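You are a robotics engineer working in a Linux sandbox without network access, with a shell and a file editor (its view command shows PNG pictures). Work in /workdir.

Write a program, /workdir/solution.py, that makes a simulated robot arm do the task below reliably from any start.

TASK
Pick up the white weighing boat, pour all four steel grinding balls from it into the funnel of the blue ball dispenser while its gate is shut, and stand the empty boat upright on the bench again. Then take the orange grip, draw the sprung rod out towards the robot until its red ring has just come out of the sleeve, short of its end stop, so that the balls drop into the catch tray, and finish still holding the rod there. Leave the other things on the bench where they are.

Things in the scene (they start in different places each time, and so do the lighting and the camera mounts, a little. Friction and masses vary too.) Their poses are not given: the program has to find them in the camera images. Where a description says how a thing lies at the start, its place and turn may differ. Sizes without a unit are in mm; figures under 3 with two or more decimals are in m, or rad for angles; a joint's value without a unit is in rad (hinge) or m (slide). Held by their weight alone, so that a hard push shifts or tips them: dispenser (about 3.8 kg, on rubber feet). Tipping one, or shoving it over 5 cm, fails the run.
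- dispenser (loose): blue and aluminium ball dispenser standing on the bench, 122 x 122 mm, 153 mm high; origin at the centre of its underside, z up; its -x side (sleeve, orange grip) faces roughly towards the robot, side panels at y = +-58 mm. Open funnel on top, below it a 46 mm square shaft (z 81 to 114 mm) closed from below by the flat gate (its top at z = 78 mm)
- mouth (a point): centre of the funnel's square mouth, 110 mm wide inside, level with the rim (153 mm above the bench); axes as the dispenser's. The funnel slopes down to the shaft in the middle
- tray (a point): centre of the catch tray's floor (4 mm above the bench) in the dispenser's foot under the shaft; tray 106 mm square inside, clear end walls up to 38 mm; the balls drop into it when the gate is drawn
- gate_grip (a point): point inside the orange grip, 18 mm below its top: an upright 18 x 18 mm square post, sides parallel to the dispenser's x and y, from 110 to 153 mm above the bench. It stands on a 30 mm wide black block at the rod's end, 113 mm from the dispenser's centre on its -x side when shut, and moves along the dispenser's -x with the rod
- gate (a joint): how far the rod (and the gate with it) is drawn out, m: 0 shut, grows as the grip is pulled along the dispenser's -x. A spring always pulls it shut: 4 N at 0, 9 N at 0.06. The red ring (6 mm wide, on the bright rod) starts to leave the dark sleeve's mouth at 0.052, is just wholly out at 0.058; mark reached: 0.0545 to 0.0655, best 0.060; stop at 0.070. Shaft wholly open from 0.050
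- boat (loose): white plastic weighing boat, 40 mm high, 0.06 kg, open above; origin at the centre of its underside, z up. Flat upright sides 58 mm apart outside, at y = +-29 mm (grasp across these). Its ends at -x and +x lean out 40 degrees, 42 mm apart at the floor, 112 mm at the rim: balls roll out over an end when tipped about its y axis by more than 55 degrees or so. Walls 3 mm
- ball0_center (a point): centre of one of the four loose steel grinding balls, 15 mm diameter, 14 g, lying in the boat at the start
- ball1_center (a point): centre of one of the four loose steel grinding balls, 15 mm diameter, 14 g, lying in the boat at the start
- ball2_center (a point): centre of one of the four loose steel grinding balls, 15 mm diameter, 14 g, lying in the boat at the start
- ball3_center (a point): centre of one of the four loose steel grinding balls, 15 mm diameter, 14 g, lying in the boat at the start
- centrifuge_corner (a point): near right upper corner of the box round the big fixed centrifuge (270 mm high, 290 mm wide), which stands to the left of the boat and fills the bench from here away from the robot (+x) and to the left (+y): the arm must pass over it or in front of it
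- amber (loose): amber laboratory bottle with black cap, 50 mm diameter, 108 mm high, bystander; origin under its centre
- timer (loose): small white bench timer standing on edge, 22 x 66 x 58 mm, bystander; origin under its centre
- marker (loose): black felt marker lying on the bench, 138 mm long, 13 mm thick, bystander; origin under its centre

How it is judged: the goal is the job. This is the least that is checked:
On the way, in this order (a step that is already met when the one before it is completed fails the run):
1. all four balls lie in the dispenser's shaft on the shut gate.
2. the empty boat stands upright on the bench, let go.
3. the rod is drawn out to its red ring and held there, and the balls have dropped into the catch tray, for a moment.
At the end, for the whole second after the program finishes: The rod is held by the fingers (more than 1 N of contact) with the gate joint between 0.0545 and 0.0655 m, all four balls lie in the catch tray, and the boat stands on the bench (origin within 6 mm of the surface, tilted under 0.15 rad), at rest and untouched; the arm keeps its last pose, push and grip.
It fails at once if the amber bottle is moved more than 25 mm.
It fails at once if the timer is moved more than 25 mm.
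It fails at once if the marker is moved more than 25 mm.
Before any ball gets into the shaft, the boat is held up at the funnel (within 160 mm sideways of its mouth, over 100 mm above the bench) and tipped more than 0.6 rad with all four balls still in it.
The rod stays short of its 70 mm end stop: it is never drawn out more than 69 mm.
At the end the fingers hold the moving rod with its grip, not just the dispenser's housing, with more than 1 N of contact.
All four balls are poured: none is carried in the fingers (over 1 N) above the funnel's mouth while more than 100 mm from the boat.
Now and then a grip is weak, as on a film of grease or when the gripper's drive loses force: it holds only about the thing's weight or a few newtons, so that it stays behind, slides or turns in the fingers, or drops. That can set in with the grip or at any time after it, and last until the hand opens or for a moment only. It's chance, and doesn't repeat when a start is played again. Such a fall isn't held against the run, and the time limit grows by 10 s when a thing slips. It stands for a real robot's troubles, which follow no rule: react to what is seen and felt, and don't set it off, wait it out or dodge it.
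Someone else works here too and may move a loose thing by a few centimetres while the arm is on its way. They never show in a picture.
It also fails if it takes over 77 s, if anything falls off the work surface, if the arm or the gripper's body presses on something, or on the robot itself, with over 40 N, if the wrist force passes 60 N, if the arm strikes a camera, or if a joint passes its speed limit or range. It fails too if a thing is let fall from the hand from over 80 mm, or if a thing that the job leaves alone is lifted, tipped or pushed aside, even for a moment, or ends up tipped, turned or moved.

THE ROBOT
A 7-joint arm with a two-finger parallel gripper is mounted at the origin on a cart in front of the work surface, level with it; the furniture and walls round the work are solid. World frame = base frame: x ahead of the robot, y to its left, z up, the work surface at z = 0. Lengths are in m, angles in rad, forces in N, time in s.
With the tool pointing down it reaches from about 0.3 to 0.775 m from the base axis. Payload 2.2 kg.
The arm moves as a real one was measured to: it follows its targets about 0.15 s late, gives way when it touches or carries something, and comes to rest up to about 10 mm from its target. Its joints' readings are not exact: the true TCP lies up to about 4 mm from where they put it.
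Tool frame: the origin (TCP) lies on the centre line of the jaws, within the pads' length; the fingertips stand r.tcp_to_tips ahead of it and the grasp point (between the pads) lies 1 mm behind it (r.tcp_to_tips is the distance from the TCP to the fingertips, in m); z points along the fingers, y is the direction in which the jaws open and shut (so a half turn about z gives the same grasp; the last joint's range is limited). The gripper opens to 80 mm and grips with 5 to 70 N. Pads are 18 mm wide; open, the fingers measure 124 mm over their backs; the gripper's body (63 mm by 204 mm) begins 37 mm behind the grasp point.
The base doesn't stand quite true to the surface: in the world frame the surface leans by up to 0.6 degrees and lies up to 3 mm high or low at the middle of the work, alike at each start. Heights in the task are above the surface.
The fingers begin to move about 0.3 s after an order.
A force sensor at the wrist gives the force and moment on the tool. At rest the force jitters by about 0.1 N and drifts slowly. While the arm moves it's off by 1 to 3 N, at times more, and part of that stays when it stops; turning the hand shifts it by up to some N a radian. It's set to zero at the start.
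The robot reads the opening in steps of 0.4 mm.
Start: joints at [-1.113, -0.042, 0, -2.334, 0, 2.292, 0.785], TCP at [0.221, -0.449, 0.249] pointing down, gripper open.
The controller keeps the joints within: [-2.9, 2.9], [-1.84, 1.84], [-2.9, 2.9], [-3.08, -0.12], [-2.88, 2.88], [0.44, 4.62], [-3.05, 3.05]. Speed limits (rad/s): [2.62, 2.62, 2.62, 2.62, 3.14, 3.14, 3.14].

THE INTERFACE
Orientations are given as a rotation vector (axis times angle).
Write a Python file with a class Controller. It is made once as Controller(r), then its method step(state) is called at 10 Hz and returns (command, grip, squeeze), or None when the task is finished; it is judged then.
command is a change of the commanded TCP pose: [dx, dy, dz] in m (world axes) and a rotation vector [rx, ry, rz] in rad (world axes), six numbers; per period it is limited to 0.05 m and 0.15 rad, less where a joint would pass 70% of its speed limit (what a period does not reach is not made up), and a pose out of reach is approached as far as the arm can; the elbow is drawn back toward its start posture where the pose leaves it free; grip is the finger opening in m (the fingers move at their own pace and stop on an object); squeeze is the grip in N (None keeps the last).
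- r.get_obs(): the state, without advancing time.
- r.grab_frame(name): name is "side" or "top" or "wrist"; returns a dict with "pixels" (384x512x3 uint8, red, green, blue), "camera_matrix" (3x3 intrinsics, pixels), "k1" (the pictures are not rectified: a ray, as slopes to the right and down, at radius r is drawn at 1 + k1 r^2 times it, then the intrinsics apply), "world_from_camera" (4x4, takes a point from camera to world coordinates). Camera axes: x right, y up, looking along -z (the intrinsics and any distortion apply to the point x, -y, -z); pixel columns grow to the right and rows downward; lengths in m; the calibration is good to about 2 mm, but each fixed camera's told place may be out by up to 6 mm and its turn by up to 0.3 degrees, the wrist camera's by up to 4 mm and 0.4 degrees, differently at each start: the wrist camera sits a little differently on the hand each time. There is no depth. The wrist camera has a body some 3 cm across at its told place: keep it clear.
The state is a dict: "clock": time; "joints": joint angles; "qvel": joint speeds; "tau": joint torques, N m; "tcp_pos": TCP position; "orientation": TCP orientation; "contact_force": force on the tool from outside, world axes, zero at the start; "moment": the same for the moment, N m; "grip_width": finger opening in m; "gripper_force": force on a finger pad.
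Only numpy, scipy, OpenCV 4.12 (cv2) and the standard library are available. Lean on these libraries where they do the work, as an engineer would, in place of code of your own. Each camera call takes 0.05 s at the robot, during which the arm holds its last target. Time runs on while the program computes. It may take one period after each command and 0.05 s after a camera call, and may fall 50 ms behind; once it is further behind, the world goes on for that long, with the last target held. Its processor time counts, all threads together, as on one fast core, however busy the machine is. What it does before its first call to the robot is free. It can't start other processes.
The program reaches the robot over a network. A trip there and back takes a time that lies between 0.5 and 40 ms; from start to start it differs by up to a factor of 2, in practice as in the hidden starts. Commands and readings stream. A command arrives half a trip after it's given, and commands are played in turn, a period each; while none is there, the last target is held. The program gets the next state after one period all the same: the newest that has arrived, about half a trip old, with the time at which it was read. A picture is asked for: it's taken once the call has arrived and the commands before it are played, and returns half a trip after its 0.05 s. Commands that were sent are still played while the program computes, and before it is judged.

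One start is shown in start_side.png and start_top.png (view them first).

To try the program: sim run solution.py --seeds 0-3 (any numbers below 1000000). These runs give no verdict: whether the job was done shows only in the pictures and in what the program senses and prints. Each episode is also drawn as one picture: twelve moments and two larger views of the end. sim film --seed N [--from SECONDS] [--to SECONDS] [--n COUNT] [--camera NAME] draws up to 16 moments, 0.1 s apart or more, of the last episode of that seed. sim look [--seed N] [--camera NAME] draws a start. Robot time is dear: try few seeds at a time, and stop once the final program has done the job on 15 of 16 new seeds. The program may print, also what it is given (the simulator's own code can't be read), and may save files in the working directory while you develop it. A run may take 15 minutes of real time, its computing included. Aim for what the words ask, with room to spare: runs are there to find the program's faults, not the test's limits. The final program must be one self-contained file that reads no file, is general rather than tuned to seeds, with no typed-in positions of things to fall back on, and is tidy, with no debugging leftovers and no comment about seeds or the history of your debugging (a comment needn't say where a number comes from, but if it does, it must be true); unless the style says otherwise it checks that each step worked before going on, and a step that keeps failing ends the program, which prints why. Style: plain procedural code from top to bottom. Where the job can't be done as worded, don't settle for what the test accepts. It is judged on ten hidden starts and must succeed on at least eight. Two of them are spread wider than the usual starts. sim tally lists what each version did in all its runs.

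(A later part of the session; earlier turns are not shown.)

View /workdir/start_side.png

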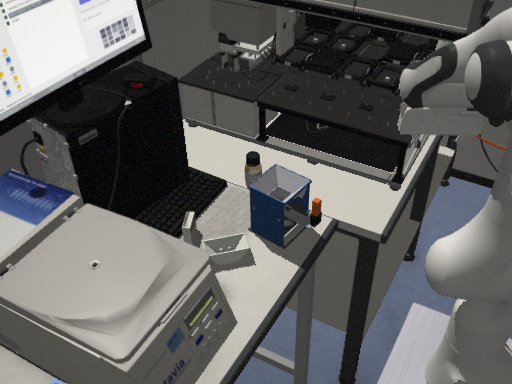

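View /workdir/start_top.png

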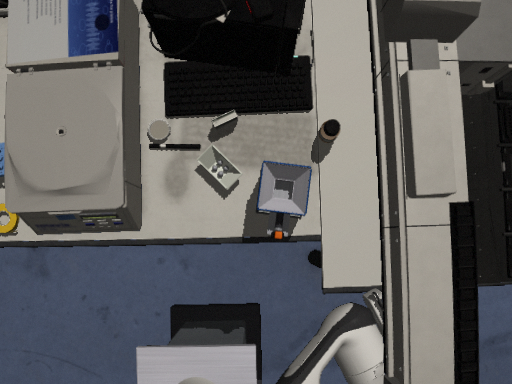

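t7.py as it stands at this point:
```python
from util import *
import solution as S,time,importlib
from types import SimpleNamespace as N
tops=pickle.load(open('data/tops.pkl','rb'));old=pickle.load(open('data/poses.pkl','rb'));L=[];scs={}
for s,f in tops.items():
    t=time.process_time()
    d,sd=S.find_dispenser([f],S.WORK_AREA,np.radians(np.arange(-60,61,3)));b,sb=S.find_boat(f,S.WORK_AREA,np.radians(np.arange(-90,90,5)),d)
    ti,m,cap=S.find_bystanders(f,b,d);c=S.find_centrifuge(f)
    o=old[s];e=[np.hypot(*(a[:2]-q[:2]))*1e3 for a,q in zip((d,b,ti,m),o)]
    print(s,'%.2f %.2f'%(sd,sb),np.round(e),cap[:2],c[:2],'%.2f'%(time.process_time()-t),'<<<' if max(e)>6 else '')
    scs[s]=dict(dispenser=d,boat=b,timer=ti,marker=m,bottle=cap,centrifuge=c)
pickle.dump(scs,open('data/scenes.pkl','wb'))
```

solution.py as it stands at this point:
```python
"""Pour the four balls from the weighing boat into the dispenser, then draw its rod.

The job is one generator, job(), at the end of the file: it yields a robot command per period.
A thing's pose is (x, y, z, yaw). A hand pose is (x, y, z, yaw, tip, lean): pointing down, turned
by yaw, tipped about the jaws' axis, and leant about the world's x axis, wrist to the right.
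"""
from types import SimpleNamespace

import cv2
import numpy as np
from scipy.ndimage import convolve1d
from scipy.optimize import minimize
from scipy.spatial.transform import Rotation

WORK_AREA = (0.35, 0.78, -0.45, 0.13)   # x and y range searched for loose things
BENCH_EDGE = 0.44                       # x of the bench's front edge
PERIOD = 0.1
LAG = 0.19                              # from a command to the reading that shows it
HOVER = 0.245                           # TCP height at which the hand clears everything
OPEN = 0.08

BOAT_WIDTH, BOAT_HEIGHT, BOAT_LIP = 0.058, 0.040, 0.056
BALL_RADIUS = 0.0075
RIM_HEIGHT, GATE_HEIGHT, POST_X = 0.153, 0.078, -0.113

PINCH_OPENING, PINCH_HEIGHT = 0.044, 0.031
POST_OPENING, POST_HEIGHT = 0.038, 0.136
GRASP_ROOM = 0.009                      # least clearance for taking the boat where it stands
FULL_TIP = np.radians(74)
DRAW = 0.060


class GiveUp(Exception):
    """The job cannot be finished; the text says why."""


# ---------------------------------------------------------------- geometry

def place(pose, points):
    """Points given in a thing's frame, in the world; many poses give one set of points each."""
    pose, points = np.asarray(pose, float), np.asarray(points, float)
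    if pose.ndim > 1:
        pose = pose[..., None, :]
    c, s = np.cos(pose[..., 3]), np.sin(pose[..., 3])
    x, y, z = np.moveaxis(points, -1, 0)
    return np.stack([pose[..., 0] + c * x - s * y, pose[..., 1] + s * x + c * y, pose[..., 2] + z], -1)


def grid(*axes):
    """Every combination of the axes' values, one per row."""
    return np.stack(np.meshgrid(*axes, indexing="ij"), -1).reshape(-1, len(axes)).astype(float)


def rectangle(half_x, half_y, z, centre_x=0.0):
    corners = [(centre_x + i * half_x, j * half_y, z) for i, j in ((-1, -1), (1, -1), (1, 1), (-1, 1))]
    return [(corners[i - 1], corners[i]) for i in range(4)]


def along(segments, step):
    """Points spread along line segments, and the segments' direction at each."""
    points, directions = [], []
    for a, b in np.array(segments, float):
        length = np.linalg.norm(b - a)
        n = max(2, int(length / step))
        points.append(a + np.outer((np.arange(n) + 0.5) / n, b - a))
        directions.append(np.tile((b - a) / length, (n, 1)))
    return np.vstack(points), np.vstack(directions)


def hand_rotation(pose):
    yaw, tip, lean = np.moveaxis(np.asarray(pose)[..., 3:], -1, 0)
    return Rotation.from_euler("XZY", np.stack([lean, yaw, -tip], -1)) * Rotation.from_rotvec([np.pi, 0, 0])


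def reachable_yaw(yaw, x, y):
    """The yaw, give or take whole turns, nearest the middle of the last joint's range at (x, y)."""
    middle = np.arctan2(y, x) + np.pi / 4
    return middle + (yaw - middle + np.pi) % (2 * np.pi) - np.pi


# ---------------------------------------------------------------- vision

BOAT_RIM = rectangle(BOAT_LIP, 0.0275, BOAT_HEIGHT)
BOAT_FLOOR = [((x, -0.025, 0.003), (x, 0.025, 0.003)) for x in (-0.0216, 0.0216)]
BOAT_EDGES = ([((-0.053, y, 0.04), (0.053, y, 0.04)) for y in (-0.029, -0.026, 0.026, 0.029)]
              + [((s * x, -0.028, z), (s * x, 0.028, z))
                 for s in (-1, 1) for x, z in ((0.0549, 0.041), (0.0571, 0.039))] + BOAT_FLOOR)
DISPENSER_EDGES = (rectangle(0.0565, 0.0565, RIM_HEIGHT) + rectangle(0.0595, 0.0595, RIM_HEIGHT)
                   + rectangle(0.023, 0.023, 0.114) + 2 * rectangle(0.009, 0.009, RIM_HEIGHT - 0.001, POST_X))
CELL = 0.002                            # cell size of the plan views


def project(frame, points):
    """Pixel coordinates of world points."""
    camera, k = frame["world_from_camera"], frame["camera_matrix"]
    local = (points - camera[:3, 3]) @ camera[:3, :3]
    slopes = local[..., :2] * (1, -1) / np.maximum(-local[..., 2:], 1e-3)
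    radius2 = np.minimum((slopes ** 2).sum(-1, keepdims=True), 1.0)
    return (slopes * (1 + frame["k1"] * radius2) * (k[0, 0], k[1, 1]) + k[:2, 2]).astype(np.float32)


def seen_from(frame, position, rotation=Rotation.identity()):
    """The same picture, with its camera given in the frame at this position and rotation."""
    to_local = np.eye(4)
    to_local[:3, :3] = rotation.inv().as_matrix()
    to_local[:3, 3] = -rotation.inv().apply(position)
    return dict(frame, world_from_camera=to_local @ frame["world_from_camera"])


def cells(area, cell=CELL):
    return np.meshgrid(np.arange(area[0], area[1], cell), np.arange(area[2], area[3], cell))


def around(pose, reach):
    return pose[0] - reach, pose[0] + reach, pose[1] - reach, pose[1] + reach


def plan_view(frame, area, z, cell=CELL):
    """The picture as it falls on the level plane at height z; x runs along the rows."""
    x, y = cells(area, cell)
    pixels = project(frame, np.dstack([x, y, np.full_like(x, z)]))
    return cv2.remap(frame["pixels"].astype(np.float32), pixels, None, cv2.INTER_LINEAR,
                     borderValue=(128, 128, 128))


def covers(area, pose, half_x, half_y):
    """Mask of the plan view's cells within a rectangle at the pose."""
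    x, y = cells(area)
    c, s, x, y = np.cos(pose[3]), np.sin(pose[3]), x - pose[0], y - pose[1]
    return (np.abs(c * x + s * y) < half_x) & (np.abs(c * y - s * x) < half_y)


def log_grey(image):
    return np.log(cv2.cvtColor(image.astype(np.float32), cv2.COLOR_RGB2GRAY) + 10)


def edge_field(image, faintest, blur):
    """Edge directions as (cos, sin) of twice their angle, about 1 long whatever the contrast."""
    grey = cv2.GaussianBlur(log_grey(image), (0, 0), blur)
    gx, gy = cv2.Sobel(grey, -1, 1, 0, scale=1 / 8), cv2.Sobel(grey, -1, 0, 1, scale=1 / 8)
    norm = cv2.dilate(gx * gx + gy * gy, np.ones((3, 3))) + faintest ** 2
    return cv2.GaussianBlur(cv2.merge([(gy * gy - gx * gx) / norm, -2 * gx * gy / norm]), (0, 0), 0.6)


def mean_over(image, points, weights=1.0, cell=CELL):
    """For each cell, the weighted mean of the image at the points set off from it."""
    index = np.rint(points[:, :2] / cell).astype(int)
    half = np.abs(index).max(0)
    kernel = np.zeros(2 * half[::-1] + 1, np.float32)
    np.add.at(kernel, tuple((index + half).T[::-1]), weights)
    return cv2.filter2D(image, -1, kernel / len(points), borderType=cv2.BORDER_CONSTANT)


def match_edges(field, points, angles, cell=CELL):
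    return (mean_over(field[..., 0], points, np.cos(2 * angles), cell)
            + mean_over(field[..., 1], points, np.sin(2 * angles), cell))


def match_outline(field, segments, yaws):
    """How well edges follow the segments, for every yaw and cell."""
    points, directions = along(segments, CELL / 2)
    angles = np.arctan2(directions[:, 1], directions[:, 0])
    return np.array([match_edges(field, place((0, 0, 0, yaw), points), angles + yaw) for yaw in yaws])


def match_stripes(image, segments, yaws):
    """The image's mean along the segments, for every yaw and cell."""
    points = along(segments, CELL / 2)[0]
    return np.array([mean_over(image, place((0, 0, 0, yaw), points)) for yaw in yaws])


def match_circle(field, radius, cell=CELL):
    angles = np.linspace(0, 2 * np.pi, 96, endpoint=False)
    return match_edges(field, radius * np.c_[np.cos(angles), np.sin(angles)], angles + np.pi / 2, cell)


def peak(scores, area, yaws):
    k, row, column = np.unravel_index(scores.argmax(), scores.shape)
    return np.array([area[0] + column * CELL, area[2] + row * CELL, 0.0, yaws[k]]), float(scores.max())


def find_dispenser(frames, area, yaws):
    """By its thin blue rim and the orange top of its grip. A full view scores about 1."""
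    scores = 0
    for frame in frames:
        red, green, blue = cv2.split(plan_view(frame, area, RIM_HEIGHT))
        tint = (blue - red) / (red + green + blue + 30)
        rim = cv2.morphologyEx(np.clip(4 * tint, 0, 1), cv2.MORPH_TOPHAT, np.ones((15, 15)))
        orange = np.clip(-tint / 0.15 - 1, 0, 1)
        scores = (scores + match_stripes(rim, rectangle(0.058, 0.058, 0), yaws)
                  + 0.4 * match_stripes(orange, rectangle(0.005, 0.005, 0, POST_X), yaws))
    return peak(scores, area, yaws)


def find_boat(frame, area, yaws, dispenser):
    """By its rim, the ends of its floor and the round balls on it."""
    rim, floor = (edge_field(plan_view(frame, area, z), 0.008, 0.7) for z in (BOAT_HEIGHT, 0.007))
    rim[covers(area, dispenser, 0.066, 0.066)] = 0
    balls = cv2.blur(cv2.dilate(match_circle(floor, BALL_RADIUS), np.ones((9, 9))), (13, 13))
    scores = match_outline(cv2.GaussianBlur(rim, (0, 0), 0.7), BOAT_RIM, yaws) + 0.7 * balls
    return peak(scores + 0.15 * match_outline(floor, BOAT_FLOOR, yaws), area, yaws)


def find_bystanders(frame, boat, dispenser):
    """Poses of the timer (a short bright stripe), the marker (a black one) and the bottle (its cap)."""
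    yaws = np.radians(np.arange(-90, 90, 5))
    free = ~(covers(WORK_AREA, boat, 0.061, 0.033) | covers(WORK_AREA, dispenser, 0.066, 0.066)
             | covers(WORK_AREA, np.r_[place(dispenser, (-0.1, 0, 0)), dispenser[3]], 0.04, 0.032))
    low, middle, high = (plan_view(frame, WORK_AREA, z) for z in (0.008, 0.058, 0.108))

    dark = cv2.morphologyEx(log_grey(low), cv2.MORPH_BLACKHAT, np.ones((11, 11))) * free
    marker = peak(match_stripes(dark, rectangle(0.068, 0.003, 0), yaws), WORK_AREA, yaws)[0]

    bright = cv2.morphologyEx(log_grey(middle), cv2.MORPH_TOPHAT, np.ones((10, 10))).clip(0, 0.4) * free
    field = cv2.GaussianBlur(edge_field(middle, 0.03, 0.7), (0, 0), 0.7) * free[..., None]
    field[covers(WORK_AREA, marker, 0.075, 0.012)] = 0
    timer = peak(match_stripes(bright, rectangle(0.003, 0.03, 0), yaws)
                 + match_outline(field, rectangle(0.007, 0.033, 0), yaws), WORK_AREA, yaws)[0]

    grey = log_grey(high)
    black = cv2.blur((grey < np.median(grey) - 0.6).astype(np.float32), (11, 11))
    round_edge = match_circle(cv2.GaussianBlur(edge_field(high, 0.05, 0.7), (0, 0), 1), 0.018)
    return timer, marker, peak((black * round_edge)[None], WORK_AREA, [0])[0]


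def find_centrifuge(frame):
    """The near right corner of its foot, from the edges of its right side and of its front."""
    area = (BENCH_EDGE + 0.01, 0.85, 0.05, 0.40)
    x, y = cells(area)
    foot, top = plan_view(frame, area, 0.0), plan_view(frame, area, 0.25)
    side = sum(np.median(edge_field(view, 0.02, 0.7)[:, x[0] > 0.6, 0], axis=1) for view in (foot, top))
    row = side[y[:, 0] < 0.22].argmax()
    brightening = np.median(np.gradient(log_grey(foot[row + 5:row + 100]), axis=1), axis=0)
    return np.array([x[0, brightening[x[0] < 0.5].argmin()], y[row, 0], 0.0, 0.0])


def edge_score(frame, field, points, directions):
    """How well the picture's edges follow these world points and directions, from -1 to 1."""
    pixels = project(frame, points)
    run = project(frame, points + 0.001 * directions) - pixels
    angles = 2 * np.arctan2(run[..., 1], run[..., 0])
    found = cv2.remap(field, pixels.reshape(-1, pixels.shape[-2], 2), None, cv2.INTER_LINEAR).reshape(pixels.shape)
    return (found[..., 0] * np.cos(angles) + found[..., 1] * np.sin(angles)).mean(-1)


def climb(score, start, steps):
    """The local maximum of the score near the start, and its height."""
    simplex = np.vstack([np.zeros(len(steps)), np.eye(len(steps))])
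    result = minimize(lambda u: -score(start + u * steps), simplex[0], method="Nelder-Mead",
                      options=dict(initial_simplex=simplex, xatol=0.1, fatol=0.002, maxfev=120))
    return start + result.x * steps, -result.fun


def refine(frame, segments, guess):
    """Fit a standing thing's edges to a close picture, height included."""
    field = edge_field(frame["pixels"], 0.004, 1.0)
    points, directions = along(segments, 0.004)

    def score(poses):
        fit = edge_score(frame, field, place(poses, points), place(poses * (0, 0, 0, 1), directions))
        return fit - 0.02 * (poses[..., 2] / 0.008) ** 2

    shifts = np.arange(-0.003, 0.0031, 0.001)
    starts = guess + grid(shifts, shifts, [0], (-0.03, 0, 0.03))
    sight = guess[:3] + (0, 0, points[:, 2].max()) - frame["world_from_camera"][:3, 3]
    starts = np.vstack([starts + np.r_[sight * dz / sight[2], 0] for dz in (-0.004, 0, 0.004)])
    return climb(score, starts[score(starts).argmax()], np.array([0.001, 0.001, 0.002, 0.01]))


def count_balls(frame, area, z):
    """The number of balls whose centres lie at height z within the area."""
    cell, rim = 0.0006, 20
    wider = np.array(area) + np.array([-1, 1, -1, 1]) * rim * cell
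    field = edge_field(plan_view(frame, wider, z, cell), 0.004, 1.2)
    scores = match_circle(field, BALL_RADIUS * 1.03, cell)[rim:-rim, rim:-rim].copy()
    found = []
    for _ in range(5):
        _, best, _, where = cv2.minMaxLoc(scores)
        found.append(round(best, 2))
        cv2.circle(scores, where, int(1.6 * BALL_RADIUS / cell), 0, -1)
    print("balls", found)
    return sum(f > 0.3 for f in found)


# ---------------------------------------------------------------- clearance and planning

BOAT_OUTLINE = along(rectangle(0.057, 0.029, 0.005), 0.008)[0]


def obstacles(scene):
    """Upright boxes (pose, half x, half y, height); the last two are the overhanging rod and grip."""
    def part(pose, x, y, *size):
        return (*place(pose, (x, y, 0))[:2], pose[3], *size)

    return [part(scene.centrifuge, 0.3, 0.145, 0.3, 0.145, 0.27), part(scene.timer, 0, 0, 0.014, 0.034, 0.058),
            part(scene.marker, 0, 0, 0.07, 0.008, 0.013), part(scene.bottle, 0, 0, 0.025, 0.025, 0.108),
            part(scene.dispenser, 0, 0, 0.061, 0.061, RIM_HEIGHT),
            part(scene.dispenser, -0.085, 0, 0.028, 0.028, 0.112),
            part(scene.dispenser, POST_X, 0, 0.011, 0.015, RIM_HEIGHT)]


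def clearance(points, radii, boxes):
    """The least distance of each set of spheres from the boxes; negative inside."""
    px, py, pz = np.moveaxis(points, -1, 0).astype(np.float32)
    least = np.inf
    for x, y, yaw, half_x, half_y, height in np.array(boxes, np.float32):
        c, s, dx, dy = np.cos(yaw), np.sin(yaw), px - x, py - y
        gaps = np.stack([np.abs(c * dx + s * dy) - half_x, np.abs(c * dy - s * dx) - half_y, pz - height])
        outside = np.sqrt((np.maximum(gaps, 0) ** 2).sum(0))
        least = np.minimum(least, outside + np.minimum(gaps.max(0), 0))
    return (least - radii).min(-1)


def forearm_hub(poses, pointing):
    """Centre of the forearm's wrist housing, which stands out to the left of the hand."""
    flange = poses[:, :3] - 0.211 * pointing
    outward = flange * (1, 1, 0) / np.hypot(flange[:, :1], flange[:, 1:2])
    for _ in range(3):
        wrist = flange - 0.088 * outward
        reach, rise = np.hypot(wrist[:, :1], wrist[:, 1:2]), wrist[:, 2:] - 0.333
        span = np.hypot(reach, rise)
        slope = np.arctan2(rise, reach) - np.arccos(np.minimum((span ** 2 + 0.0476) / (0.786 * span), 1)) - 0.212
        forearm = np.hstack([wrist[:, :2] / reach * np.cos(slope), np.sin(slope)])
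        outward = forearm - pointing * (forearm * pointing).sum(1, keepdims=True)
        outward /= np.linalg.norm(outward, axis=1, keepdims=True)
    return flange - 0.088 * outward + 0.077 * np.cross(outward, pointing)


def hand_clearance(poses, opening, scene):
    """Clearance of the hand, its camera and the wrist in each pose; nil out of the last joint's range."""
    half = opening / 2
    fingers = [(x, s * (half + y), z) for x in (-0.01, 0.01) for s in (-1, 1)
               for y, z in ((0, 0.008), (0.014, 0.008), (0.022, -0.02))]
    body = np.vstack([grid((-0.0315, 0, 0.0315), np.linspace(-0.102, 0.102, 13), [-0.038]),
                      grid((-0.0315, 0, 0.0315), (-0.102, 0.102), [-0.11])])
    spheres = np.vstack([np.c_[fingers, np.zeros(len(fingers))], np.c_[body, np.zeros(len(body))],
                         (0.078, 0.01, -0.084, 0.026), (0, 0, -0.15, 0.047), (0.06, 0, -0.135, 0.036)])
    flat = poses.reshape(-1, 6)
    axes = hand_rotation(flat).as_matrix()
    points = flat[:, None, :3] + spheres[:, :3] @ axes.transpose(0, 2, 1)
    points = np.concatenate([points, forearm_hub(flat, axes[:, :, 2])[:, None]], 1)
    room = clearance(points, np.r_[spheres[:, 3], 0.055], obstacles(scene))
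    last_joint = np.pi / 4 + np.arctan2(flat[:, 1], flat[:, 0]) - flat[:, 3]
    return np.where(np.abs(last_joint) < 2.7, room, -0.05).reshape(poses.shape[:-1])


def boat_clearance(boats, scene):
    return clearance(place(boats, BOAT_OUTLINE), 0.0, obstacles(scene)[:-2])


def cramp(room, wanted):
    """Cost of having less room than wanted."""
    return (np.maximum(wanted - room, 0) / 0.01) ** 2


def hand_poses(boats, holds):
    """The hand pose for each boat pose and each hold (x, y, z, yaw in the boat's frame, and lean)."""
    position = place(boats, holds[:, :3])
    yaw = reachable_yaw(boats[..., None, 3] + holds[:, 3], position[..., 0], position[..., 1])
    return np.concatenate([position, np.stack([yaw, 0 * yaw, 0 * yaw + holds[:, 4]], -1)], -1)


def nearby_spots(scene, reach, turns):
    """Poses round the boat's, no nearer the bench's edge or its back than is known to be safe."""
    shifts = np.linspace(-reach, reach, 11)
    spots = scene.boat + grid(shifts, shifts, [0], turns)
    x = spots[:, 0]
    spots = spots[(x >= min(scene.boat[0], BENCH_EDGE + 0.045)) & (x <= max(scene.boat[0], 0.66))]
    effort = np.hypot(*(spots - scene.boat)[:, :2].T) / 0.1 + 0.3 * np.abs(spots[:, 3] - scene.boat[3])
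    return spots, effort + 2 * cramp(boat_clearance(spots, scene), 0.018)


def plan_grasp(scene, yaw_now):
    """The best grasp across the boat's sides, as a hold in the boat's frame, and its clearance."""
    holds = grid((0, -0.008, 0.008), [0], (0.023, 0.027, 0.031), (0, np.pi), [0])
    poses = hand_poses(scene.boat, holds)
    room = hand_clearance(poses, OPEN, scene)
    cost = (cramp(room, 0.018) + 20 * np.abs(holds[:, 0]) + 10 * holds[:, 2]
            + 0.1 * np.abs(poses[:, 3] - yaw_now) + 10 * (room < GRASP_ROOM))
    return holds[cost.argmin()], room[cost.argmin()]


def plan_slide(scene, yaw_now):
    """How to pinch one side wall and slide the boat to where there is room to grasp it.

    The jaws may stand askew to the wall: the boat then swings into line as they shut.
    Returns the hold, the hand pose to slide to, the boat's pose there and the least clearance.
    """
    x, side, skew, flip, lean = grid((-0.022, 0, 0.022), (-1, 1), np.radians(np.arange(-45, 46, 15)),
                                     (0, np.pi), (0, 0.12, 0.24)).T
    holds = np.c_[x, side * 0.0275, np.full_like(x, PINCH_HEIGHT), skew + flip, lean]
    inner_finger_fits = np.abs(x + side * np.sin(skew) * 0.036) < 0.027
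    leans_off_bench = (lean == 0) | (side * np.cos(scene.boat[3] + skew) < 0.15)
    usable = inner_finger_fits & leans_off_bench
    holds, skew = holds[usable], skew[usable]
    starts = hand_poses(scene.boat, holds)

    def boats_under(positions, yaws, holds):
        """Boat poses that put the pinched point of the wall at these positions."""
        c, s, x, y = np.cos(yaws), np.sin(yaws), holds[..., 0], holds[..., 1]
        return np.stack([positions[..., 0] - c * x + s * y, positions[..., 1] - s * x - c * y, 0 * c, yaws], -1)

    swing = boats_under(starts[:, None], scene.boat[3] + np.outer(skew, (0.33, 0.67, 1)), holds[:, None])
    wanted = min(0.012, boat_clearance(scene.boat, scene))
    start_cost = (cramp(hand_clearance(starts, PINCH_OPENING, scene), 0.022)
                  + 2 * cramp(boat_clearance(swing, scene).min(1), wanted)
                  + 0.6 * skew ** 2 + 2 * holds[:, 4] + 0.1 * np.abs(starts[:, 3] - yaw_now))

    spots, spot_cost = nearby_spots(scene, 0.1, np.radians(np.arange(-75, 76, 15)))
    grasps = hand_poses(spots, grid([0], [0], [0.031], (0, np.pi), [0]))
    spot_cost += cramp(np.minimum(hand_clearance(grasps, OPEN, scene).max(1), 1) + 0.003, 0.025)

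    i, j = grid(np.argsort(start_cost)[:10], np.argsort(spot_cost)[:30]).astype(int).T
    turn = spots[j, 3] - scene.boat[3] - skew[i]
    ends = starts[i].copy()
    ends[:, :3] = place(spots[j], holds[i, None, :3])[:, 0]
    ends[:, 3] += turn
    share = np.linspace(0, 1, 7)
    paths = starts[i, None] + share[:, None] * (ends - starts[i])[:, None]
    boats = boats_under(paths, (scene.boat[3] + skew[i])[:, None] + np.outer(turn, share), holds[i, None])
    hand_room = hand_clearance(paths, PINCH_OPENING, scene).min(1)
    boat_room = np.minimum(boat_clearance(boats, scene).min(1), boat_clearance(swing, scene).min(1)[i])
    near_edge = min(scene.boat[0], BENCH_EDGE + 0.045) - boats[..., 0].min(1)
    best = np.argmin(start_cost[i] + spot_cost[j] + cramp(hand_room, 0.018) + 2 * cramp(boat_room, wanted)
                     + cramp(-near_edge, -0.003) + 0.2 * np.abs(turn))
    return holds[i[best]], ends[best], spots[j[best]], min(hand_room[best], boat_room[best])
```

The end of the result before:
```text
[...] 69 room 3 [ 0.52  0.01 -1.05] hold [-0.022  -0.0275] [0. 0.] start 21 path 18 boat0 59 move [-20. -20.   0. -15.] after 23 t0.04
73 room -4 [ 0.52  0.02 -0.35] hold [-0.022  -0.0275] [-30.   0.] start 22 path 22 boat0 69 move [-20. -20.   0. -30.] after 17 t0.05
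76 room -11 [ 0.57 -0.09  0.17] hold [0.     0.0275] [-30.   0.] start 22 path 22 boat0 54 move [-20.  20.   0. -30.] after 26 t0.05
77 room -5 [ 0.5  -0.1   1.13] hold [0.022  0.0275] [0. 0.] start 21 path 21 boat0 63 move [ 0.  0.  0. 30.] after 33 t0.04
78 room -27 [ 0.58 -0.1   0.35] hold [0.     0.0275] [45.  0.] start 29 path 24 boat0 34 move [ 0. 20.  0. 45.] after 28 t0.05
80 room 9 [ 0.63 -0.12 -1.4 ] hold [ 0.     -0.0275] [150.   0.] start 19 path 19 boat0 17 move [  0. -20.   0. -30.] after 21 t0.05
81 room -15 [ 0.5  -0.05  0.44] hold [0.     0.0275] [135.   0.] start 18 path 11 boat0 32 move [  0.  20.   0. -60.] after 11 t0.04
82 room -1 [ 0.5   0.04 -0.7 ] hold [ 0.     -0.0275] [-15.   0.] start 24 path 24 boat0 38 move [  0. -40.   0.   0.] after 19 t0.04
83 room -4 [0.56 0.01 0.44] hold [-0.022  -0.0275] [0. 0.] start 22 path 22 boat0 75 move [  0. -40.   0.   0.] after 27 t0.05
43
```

```bash
cd /workdir; python - <<'E'
s=open('solution.py').read()
s=s.replace('WORK_AREA = (0.35, 0.78, -0.45, 0.13)   # x and y range searched for loose things','WORK_AREA = (0.39, 0.78, -0.45, 0.13)   # x and y range searched for loose things')
s=s.replace('''    low, middle, high = (plan''','''    free &= cells(WORK_AREA)[0] > BENCH_EDGE + 0.015
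    low, middle, high = (plan''').replace('peak((black * round_edge)[None]','peak((black * round_edge * free)[None]')
s=s.replace('LAG = 0.19                              # from a command to the reading that shows it','LAG = 0.29                              # from giving a command to the reading that shows it played')
s+='''

# ---------------------------------------------------------------- motion

def at_height(pose, z):
    return np.r_[pose[:2], z, pose[3:]]


def command(arm, pose, trim=True):
    """The robot command for this pose, with a slowly growing trim against the arm's own error."""
    arm.state = arm.robot.get_obs()
    now = arm.state["clock"]
    if now - arm.history[-1][0] > 1.2 * PERIOD:
        arm.history.append(np.r_[now - PERIOD, arm.pose])
    arm.history = arm.history[-12:] + [np.r_[now, pose]]
    arm.pose = pose
    if trim:
        times, *columns = np.array(arm.history).T
        before, due, after = np.array([np.interp(now - LAG + np.array([-0.15, 0, 0.15]), times, c) for c in columns]).T
        actual = Rotation.from_rotvec(arm.state["orientation"])
        errors = due[:3] - arm.state["tcp_pos"], (hand_rotation(due) * actual.inv()).as_rotvec()
        motions = after[:3] - before[:3], (hand_rotation(after) * hand_rotation(before).inv()).as_rotvec()
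        for total, error, motion, unit in zip(arm.trim, errors, motions, (0.001, 0.005)):
            error = error - motion * (motion @ error) / (motion @ motion + (3 * unit) ** 2)   # lag is no error
            error = np.sign(error) * np.clip(np.abs(error) - 0.4 * unit, 0, 5 * unit)
            total[:] = np.clip(total + 0.25 * error, -14 * unit, 14 * unit)
    shift = pose[:3] + arm.trim[0] - arm.sent_position
    turn = (Rotation.from_rotvec(arm.trim[1]) * hand_rotation(pose) * arm.sent_rotation.inv()).as_rotvec()
    shift, turn = (step * limit / max(np.linalg.norm(step), limit) for step, limit in ((shift, 0.049), (turn, 0.148)))
    arm.sent_position = arm.sent_position + shift
    arm.sent_rotation = Rotation.from_rotvec(turn) * arm.sent_rotation
    return np.r_[shift, turn], arm.opening, arm.squeeze


def follow(arm, waypoints, speed=0.32, turn_rate=1.3, trouble=None, trim=True):
    """Move smoothly through the waypoints. Stops and returns False as soon as trouble() says so."""
    path = np.vstack([arm.pose, *waypoints])
    legs = np.diff(path, axis=0)
    durations = np.maximum(np.linalg.norm(legs[:, :3], axis=1) / speed, np.linalg.norm(legs[:, 3:], axis=1) / turn_rate)
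    times = np.r_[0, np.cumsum(durations + 1e-6)]
    ticks = np.arange(-PERIOD, times[-1] + 3 * PERIOD, PERIOD)
    poses = np.stack([np.interp(ticks, times, column) for column in path.T], -1)
    for pose in convolve1d(poses, np.array([2, 3, 3, 3, 2]) / 13, axis=0, mode="nearest"):
        yield command(arm, pose, trim)
        if trouble is not None and trouble():
            return False
    return True


def wait(arm, seconds, trim=True):
    for _ in range(round(seconds / PERIOD)):
        yield command(arm, arm.pose, trim)


def settle(arm, tolerance):
    """Hold the pose until the hand has come within the tolerance of it, for a second at most."""
    for _ in range(10):
        yield command(arm, arm.pose)
        if np.linalg.norm(arm.state["tcp_pos"] - arm.pose[:3]) < tolerance:
            return


def travel(arm, goal):
    """Rise to hovering height, cross over to the goal and come down to it if it is lower."""
    top = max(HOVER, goal[2])
    yield from follow(arm, [at_height(arm.pose, max(HOVER, arm.pose[2])), at_height(goal, top), goal])


def descend(arm, waypoints, speed, limit=8.0):
    """Move down through the waypoints; returns False if the hand runs into something."""
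    rest = arm.state["contact_force"]

    def blocked():
        return arm.state["contact_force"][2] - rest[2] > limit

    return (yield from follow(arm, waypoints, speed, trouble=blocked))


def close_jaws(arm, squeeze):
    """Shut the jaws until they stop; returns their opening."""
    arm.opening, arm.squeeze = 0.0, squeeze
    yield from wait(arm, 0.5, trim=False)
    for _ in range(15):
        width = arm.state["grip_width"]
        yield command(arm, arm.pose, trim=False)
        if abs(arm.state["grip_width"] - width) < 0.0005 and arm.state["gripper_force"] > 0.5 * squeeze:
            break
    return arm.state["grip_width"]


def open_jaws(arm, opening):
    arm.opening = opening
    for _ in range(15):
        yield command(arm, arm.pose, trim=False)
        if abs(arm.state["grip_width"] - opening) < 0.004:
            break


# ---------------------------------------------------------------- keeping track of the scene

def survey(arm):
    """Find everything with the fixed cameras; the arm must be out of their way."""
    top, side = arm.robot.grab_frame("top"), arm.robot.grab_frame("side")
    dispenser, dispenser_score = find_dispenser([top], WORK_AREA, np.radians(np.arange(-60, 61, 3)))
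    boat, boat_score = find_boat(top, WORK_AREA, np.radians(np.arange(-90, 90, 5)), dispenser)
    if dispenser_score < 0.35 or boat_score < 0.4:
        raise GiveUp("the top camera does not show both the dispenser and an upright boat")
    timer, marker, bottle = find_bystanders(top, boat, dispenser)
    from_side = find_dispenser([side], around(dispenser, 0.15), dispenser[3:])[0]
    print("survey", boat, dispenser, from_side - dispenser, timer, marker)
    return SimpleNamespace(boat=boat, dispenser=dispenser, timer=timer, marker=marker, bottle=bottle,
                           centrifuge=find_centrifuge(top), aligned=False,
                           camera_error={"top": np.zeros(3), "side": (from_side - dispenser)[:3].clip(-0.02, 0.02)})


def watch_dispenser(arm, scene):
    """Check the dispenser with both fixed cameras; returns True if it has been moved."""
    frames = [seen_from(arm.robot.grab_frame(name), error) for name, error in scene.camera_error.items()]
    pose, score = find_dispenser(frames, around(scene.dispenser, 0.18), scene.dispenser[3] + np.linspace(-0.3, 0.3, 13))
    print("  watch %.1f" % arm.state["clock"], pose - scene.dispenser, round(score, 2))
    change = place(pose, (POST_X, 0, 0)) - place(scene.dispenser, (POST_X, 0, 0)), (pose - scene.dispenser)[:3]
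    if score < 0.5 or np.hypot(*np.array(change)[:, :2].T).max() < 0.009:
        return False
    scene.dispenser = pose
    return True


def look_at_boat(arm, scene):
    """Measure the standing boat with the wrist camera; returns how far off it was, None if unseen."""
    frame = arm.robot.grab_frame("wrist")
    guess = find_boat(frame, around(scene.boat, 0.125), scene.boat[3] + np.radians(np.arange(-48, 49, 4)), scene.dispenser)[0]
    pose, score = refine(frame, BOAT_EDGES, guess)
    print("  boat %.1f" % arm.state["clock"], pose, pose - scene.boat, round(score, 2))
    if score < 0.3:
        return None
    change = (pose - scene.boat) * (1, 1, 0, 0)
    if not scene.aligned and np.linalg.norm(change) < 0.016:   # too little for a move: the top camera's error
        for name in ("dispenser", "timer", "marker", "bottle", "centrifuge"):
            setattr(scene, name, getattr(scene, name) + change)
        scene.camera_error = {name: error - change[:3] for name, error in scene.camera_error.items()}
    scene.aligned, scene.boat = True, np.r_[pose[:2], np.clip(pose[2], -0.007, 0.007), pose[3]]
    return np.linalg.norm(change)


def boat_in_hand(arm, guess):
    """Fit (x, y, z, pitch): the held boat's origin from the TCP, z up the hand, and its turn in the jaws."""
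    frame = dict(arm.robot.grab_frame("wrist"), world_from_camera=arm.hand_from_camera)
    field = edge_field(frame["pixels"], 0.004, 1.3)
    points, directions = along(BOAT_EDGES, 0.005)

    def pitched(vectors, pitch):
        c, s = np.cos(pitch), np.sin(pitch)
        x, y, z = np.moveaxis(vectors, -1, 0)
        return np.stack([c * x + s * z, y + 0 * c, c * z - s * x], -1)

    def score(poses):
        pitch = poses[..., None, 3]
        return edge_score(frame, field, pitched(points + poses[..., None, :3], pitch), pitched(directions, pitch))

    return climb(score, guess, np.array([0.001, 0.001, 0.001, 0.02]))


# ---------------------------------------------------------------- the steps of the job

def plan_pick(scene, yaw_now):
    """The hold to take, the jaws' opening for it, and the slide to make if there is no room for a grasp."""
    hold, room = plan_grasp(scene, yaw_now)
    if room >= GRASP_ROOM:
        return hold, OPEN, None
    hold, end, spot, room = plan_slide(scene, yaw_now)
    print("  slide", hold, spot - scene.boat, room)
    if room < 0:
        raise GiveUp("there is no room to take hold of the boat")
    return hold, PINCH_OPENING, (end, spot)


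def grasp_boat(arm, scene):
    """End up gripping the boat across its sides, after sliding it into the open if need be."""
    for _ in range(6):
        hold, _, _ = plan_pick(scene, arm.pose[3])
        yield from travel(arm, at_height(hand_poses(scene.boat, hold[None])[0], HOVER))
        yield from settle(arm, 0.008)
        if look_at_boat(arm, scene) is None:
            yield from travel(arm, np.array([0.33, -0.2, 0.3, arm.pose[3], 0, 0]))
            vars(scene).update(vars(survey(arm)))
            continue
        watch_dispenser(arm, scene)
        hold, arm.opening, slide = plan_pick(scene, arm.pose[3])
        yield from travel(arm, at_height(hand_poses(scene.boat, hold[None])[0], 0.13))
        yield from settle(arm, 0.006)
        shift = look_at_boat(arm, scene)
        if watch_dispenser(arm, scene) or shift is None or shift > 0.008:
            continue
        pose = hand_poses(scene.boat, hold[None])[0]
        if not (yield from descend(arm, [at_height(pose, 0.11), pose], 0.13)):
            print("the hand met something on its way down to the boat")
            continue
        yield from settle(arm, 0.0015)
        opening = arm.opening
        width = yield from close_jaws(arm, 25.0)
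        print("  closed %.1f" % arm.state["clock"], width, arm.state["contact_force"])
        if slide is None and abs(width - BOAT_WIDTH) < 0.003:
            return hold
        if slide is not None and 0.001 < width < 0.008:
            end, scene.boat = slide
            end = at_height(end, pose[2])
            yield from follow(arm, [at_height(pose, pose[2] + 0.004), at_height(end, end[2] + 0.004), end], 0.08, 0.7)
            yield from settle(arm, 0.002)
            opening = 0.024
        yield from open_jaws(arm, opening)
    raise GiveUp("the boat could not be grasped")


def pouring_pose(scene, held, tip, gap):
    """The hand pose that tips the boat by this angle, its lip over the shaft, the gap above the rim."""
    yaw = np.arctan2(scene.dispenser[1], scene.dispenser[0])
    pose = np.array([0, 0, 0, yaw, tip + held[3], 0])
    lip = Rotation.from_euler("ZY", [yaw, -tip]).apply(held[:3] * (1, 0, 1) + (-BOAT_LIP, 0, BOAT_HEIGHT))
    keel = max(0.0, BOAT_HEIGHT * np.cos(tip) - 0.035 * np.sin(tip))   # how far the floor hangs below the lip
    pose[:3] = place(np.r_[scene.dispenser[:3], yaw], (0.012, 0, RIM_HEIGHT + gap + keel)) - lip
    return pose


def pour(arm, scene, hold):
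    held, score = boat_in_hand(arm, np.array([-hold[0] * np.cos(hold[3]), 0, -hold[2], 0]))
    print("held", held, score)
    ticks = [0]

    def trouble():
        ticks[0] += 1
        if ticks[0] % 4 == 0:
            pose, score = boat_in_hand(arm, held)
            print("  hand %.1f" % arm.state["clock"], (pose - held) * 1000, round(score, 2), arm.state["grip_width"], round(arm.state["gripper_force"], 1))
        return False

    start = pouring_pose(scene, held * (1, 1, 1, 0), 0, 0.04)
    yield from follow(arm, [at_height(arm.pose, HOVER), at_height(start, HOVER), start], 0.25, trouble=trouble)
    watch_dispenser(arm, scene)
    held = held * (1, 1, 1, 0)
    yield from follow(arm, [pouring_pose(scene, held, t, g) for t, g in ((0.25, 0.028), (0.5, 0.018), (0.75, 0.012))], 0.15, 0.8, trouble)
    watch_dispenser(arm, scene)
    yield from follow(arm, [pouring_pose(scene, held, t, 0.012) for t in np.linspace(0.8, FULL_TIP, 4)], 0.1, 0.3, trouble)
    yield from wait(arm, 0.6)
    boat_in_hand(arm, held)
    yield from follow(arm, [pouring_pose(scene, held, t, 0.04) for t in np.linspace(1.1, 0, 4)], 0.2, 1.1, trouble)
    return True


def set_down(arm, scene, hold):
    pose = hand_poses(scene.boat, hold[None])[0]
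    yield from travel(arm, at_height(pose, pose[2] + 0.04))
    yield from descend(arm, [pose], 0.06, 4.0)
    yield from settle(arm, 0.002)
    yield from open_jaws(arm, OPEN)
    yield from follow(arm, [at_height(pose, 0.15)])
    look_at_boat(arm, scene)


def post_pose(scene, x, z):
    """The hand pose on the rod's line with the jaws along it, so that a pad draws the grip."""
    return np.r_[place(scene.dispenser, (x, 0, z)), scene.dispenser[3] + np.pi / 2, 0, 0]


def look_at_dispenser(arm, scene):
    frame = arm.robot.grab_frame("wrist")
    guess = find_dispenser([frame], around(scene.dispenser, 0.18), scene.dispenser[3] + np.linspace(-0.3, 0.3, 21))[0]
    pose, score = refine(frame, DISPENSER_EDGES, guess)
    print("  dispenser %.1f" % arm.state["clock"], pose, pose - scene.dispenser, round(score, 2))
    scene.dispenser = pose
    return frame


def draw_rod(arm, scene):
    view = post_pose(scene, -0.03, 0.27)
    view[1] -= 0.02
    arm.opening = POST_OPENING
    yield from travel(arm, view)
    yield from settle(arm, 0.005)
    frame = look_at_dispenser(arm, scene)
    count_balls(seen_from(frame, scene.dispenser[:3], Rotation.from_euler("z", scene.dispenser[3])), (-0.019, 0.019, -0.019, 0.019), GATE_HEIGHT + BALL_RADIUS)
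    yield from follow(arm, [post_pose(scene, POST_X, 0.2)], 0.2)
    yield from settle(arm, 0.002)
    arm.robot.grab_frame("wrist")
    yield from descend(arm, [post_pose(scene, POST_X, POST_HEIGHT)], 0.1)
    yield from settle(arm, 0.001)
    arm.robot.grab_frame("wrist")
    width = yield from close_jaws(arm, 30.0)
    print("  closed %.1f" % arm.state["clock"], width, arm.state["contact_force"])
    for d in (0.0, 0.03, 0.05, 0.055, 0.06):
        yield from follow(arm, [post_pose(scene, POST_X - d, POST_HEIGHT)], 0.04)
        yield from settle(arm, 0.001)
        arm.robot.grab_frame("wrist")
        print("  draw", d, arm.state["tcp_pos"] - arm.pose[:3], arm.trim, arm.state["contact_force"], arm.state["grip_width"])
    yield from wait(arm, 0.5)
    arm.robot.grab_frame("side")


def job(arm):
    scene = survey(arm)
    yield from follow(arm, [np.array([0.33, -0.25, 0.27, -0.65, 0, 0])], 0.4)
    hold = yield from grasp_boat(arm, scene)
    yield from pour(arm, scene, hold)
    yield from set_down(arm, scene, hold)
    yield from draw_rod(arm, scene)


def connect(robot):
    """The record of the arm: its latest state, the pose wanted of it and what has been sent."""
    state = robot.get_obs()
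    rotation = Rotation.from_rotvec(state["orientation"])
    forward = rotation.apply((1, 0, 0))
    pose = np.r_[state["tcp_pos"], np.arctan2(forward[1], forward[0]), 0, 0]
    upright = rotation * Rotation.from_rotvec([np.pi, 0, 0])
    camera = seen_from(robot.grab_frame("wrist"), state["tcp_pos"], upright)["world_from_camera"]
    return SimpleNamespace(robot=robot, state=state, pose=pose, history=[np.r_[state["clock"], pose]],
                           trim=np.zeros((2, 3)), sent_position=pose[:3], sent_rotation=rotation,
                           opening=OPEN, squeeze=20.0, hand_from_camera=camera)


class Controller:
    def __init__(self, r):
        self.arm = connect(r)
        self.commands = job(self.arm)

    def step(self, state):
        self.arm.state = state
        try:
            return next(self.commands, None)
        except GiveUp as reason:
            print("Stopped:", reason)
            return None
'''
open('solution.py','w').write(s)
E
cat > mkdev.sh <<'E'
#!/bin/bash
# dev.py = solution.py + a recorder of frames and states
cd /workdir; cat solution.py - > dev.py <<'X'

import pickle as _p, time as _t, sys as _s
np.set_printoptions(precision=4, suppress=True, linewidth=160)
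_C = Controller
class _R:
    def __init__(s, r): s.r = r; s.fr = []
    def get_obs(s): return s.r.get_obs()
    def grab_frame(s, n):
        f = s.r.grab_frame(n); s.fr.append((_s._getframe(1).f_code.co_name, n, f, s.r.get_obs())); return f
class Controller(_C):
    def __init__(s, r):
        s.R = _R(r); s.log = []; super().__init__(s.R); s.saved = False
    def save(s):
        _p.dump((s.log, s.R.fr), open('/workdir/data/new_%d.pkl' % _t.time_ns(), 'wb')); s.saved = True
    def step(s, st):
        try: o = super().step(st)
        except Exception: s.save(); raise
        s.log.append((st, s.arm.pose.copy(), s.arm.trim.copy(), s.arm.opening))
        if o is None: s.save()
        return o
X
E
cat > go.sh <<'E'
#!/bin/bash
cd /workdir; ./mkdev.sh
for s in "$@"; do sim run dev.py --seeds $s | tee data/log_$s.txt; f=$(ls data/new_* 2>/dev/null | tail -1); [ -n "$f" ] && mv $f data/run_$s.pkl; done
E
chmod +x *.sh; OMP_NUM_THREADS=1 python t7.py | awk '/<<</ || 1' | python -c "
import sys,re
for l in sys.stdin:
    v=[float(x) for x in re.findall(r'-?\d+\.?\d*',l)]
    if max(v[3:7])>9 or v[7]<.64 or v[8]>-.24: print(l,end='')"; ./go.sh 0
```

```text
1 1.03 0.73 [ 2.  0. 70.  0.] [ 0.724 -0.334] [0.462 0.132] 1.03 <<<
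3 1.13 0.80 [  0.   2. 225.   0.] [ 0.702 -0.332] [0.464 0.132] 1.03 <<<
6 0.91 0.73 [  0.   3.   2. 218.] [ 0.716 -0.348] [0.464 0.136] 1.04 <<<
8 1.10 0.67 [ 0.  4.  4. 94.] [ 0.722 -0.334] [0.462 0.13 ] 1.03 <<<
17 0.90 0.85 [  0.   0.   4. 109.] [ 0.718 -0.254] [0.462 0.132] 1.02 <<<
18 1.04 0.93 [  0.   2.   3. 115.] [ 0.702 -0.33 ] [0.462 0.136] 1.02 <<<
19 1.00 0.75 [  0.   0.   4. 244.] [ 0.724 -0.36 ] [0.462 0.134] 1.03 <<<
24 1.00 0.71 [  0.   3.   3. 227.] [ 0.746 -0.372] [0.462 0.132] 1.01 <<<
25 0.95 0.58 [  0.   0.   4. 115.] [ 0.728 -0.372] [0.46 0.13] 1.01 <<<
26 1.04 0.83 [ 0.  2.  4. 89.] [ 0.708 -0.308] [0.466 0.138] 1.01 <<<
27 1.14 0.73 [ 0.  0.  4. 79.] [ 0.716 -0.368] [0.464 0.132] 1.03 <<<
30 1.04 0.75 [  0.   4.   3. 120.] [ 0.712 -0.36 ] [0.46  0.132] 1.03 <<<
36 0.97 0.80 [  0.   2.   4. 234.] [ 0.716 -0.348] [0.462 0.132] 1.04 <<<
38 1.20 0.83 [  0.   3.   4. 176.] [ 0.714 -0.342] [0.464 0.134] 0.98 <<<
40 0.88 0.81 [ 0.  0.  4. 91.] [ 0.71  -0.394] [0.46  0.134] 1.08 <<<
46 1.15 0.75 [  2.   2.   6. 104.] [ 0.69 -0.36] [0.462 0.13 ] 1.02 <<<
47 1.15 0.80 [  0.   0.   4. 134.] [ 0.694 -0.302] [0.464 0.134] 1.02 <<<
49 1.05 0.68 [  0.   2.   4. 100.] [ 0.722 -0.332] [0.462 0.13 ] 1.03 <<<
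53 0.98 0.80 [  0.   2.   4. 271.] [ 0.688 -0.306] [0.466 0.136] 1.04 <<<
54 0.80 0.84 [ 0.  2.  4. 99.] [ 0.708 -0.346] [0.462 0.13 ] 1.05 <<<
55 1.26 0.72 [  0.   3.   4. 129.] [ 0.726 -0.332] [0.462 0.13 ] 1.08 <<<
59 1.11 0.86 [  0.   3.   4. 125.] [ 0.704 -0.376] [0.462 0.13 ] 1.08 <<<
60 0.87 0.82 [ 0.  2.  4. 92.] [ 0.752 -0.384] [0.464 0.134] 1.07 <<<
61 1.12 0.79 [  0.   3.   4. 103.] [ 0.71  -0.372] [0.462 0.13 ] 1.06 <<<
64 1.07 0.67 [  0.   0. 162.   0.] [ 0.726 -0.336] [0.46  0.134] 1.11 <<<
70 1.01 0.83 [ 0.  0.  3. 94.] [ 0.704 -0.296] [0.46 0.13] 1.08 <<<
71 0.74 0.94 [  0.   0.   4. 300.] [ 0.698 -0.346] [0.46  0.136] 1.03 <<<
74 1.16 0.67 [0. 2. 4. 0.] [ 0.632 -0.312] [0.46  0.134] 1.07 
75 1.13 0.85 [ 0.  2.  4. 94.] [ 0.73 -0.31] [0.46  0.132] 1.02 <<<
79 0.75 0.91 [  2.   2.   4. 253.] [ 0.724 -0.37 ] [0.464 0.136] 0.98 <<<
80 1.08 0.83 [  0.   2.   4. 306.] [ 0.644 -0.402] [0.462 0.134] 1.02 <<<
81 0.98 0.82 [  0.   4.   4. 174.] [ 0.696 -0.322] [0.462 0.136] 1.01 <<<
seed 0: ran (41.38 s, 1.91 s of it while the program computed)
  peaks (forces smoothed over 0.04 s; joint_speed as a share of its limit): {'wrist_N': 15.13, 'joint_speed': 0.54}
  printed:
    survey [ 0.684  -0.028   0.     -0.6109] [ 0.608  -0.206   0.      0.1047] [-0.012  0.012  0.     0.   ] [ 0.706  -0.156   0.      0.2618] [ 0.562  0.01   0.    -1.309]
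      boat 4.5 [ 0.6799 -0.0267  0.0044 -0.599 ] [-0.0041  0.0013  0.0044  0.0119] 0.58
      watch 4.5 [0. 0. 0. 0.] 1.99
      boat 5.8 [ 0.68   -0.0275  0.0048 -0.599 ] [ 0.0001 -0.0008  0.0004 -0.    ] 0.62
      watch 5.8 [0. 0. 0. 0.] 1.88
      closed 8.9 0.057834 [-1.6939 -0.1029  1.9066]
    held [ 0.0075  0.0012 -0.0229 -0.0007] 0.22426019608974457
      hand 9.4 [-0.0463 -0.0452  0.2445  3.3137] 0.21 0.057834 25.0
      hand 9.9 [-0.0151 -0.0335  0.0484  1.0464] 0.23 0.057834 25.0
      hand 10.3 [-0.0055 -0.0537  0.0668  0.8464] 0.22 0.057834 25.0
      hand 10.8 [-0.0226 -0.0369  0.0911  1.9054] 0.24 0.057834 25.0
      hand 11.2 [0.0053 0.018  0.0533 0.9   ] 0.25 0.057834 25.0
      watch 11.5 [0. 0. 0. 0.] 1.39
      hand 11.9 [0. 0. 0. 0.] 0.23 0.057834 25.0
      hand 12.4 [-0.055   0.0277 -0.018  -0.9372] 0.27 0.057834 25.0
      hand 12.8 [-0.1155  0.0229  0.1359  1.3479] 0.27 0.057834 25.0
      hand 13.3 [-0.1915  0.0084  0.2842  4.8062] 0.25 0.057834 25.0
      watch 13.3 [ 0.    0.    0.   -0.05] 0.54
      hand 14.0 [-0.1106 -0.0136  0.2571  3.7931] 0.25 0.057834 25.0
      hand 14.4 [-0.0154  0.0145  0.1879 -2.3259] 0.3 0.057834 25.0
      hand 14.9 [-0.0797  0.0559  0.116  -4.2925] 0.31 0.057834 25.0
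      hand 15.3 [-0.0424  0.0881  0.201  -3.3325] 0.31 0.057834 25.0
      hand 15.8 [-0.0977  0.0341  0.3067 -0.5819] 0.27 0.057834 25.0
      hand 16.9 [ 0.0407  0.0328  0.2843 -2.2706] 0.26 0.057834 25.0
      hand 17.4 [-0.1058  0.0544  0.2752 -0.3334] 0.29 0.057834 25.0
      hand 17.9 [-0.0748  0.0319  0.2079 -0.2232] 0.27 0.057834 25.0
      hand 18.3 [-0.0863  0.0226  0.0589 -0.3188] 0.27 0.057834 25.0
      boat 23.6 [ 0.6794 -0.0292  0.0043 -0.5928] [-0.0006 -0.0017 -0.0005  0.0062] 0.67
      dispenser 26.4 [ 0.6063 -0.2097  0.0059  0.0928] [ 0.0024 -0.005   0.0059 -0.0119] 0.53
    balls [0.75, 0.54, 0.44, 0.33, 0.23]
      closed 31.5 0.017766 [-3.2227 -4.1282  2.2182]
      draw 0.0 [-0.0006 -0.0008 -0.0011] [[ 0.0028  0.0001  0.0015]
     [-0.018  -0.0157  0.0097]] [-3.1769 -5.0597  1.4806] 0.017766
      draw 0.03 [ 0.0017 -0.0004 -0.0012] [[-0.0087  0.001   0.006 ]
     [-0.0067 -0.0157  0.0111]] [ 5.316  -5.7799 -4.652 ] 0.017766
      draw 0.05 [ 0.0002 -0.0003 -0.001 ] [[-0.0105  0.0012  0.0093]
     [-0.0007 -0.0157  0.0111]] [ 6.9163 -5.3987 -8.8078] 0.017766
      draw 0.055 [ 0.0003 -0.0003 -0.0009] [[-0.0105  0.0012  0.0103]
     [-0.0007 -0.0157  0.0111]] [ 6.9672 -5.5856 -9.9452] 0.017766
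      draw 0.06 [ 0.0005 -0.0002 -0.0008] [[-0.0106  0.0012  0.0117]
     [-0.0007 -0.0157  0.0111]] [  7.7737  -5.5268 -11.4397] 0.017766
seed 0 drawn, picture: /workdir/pics/film_6_0.png
1 run
```

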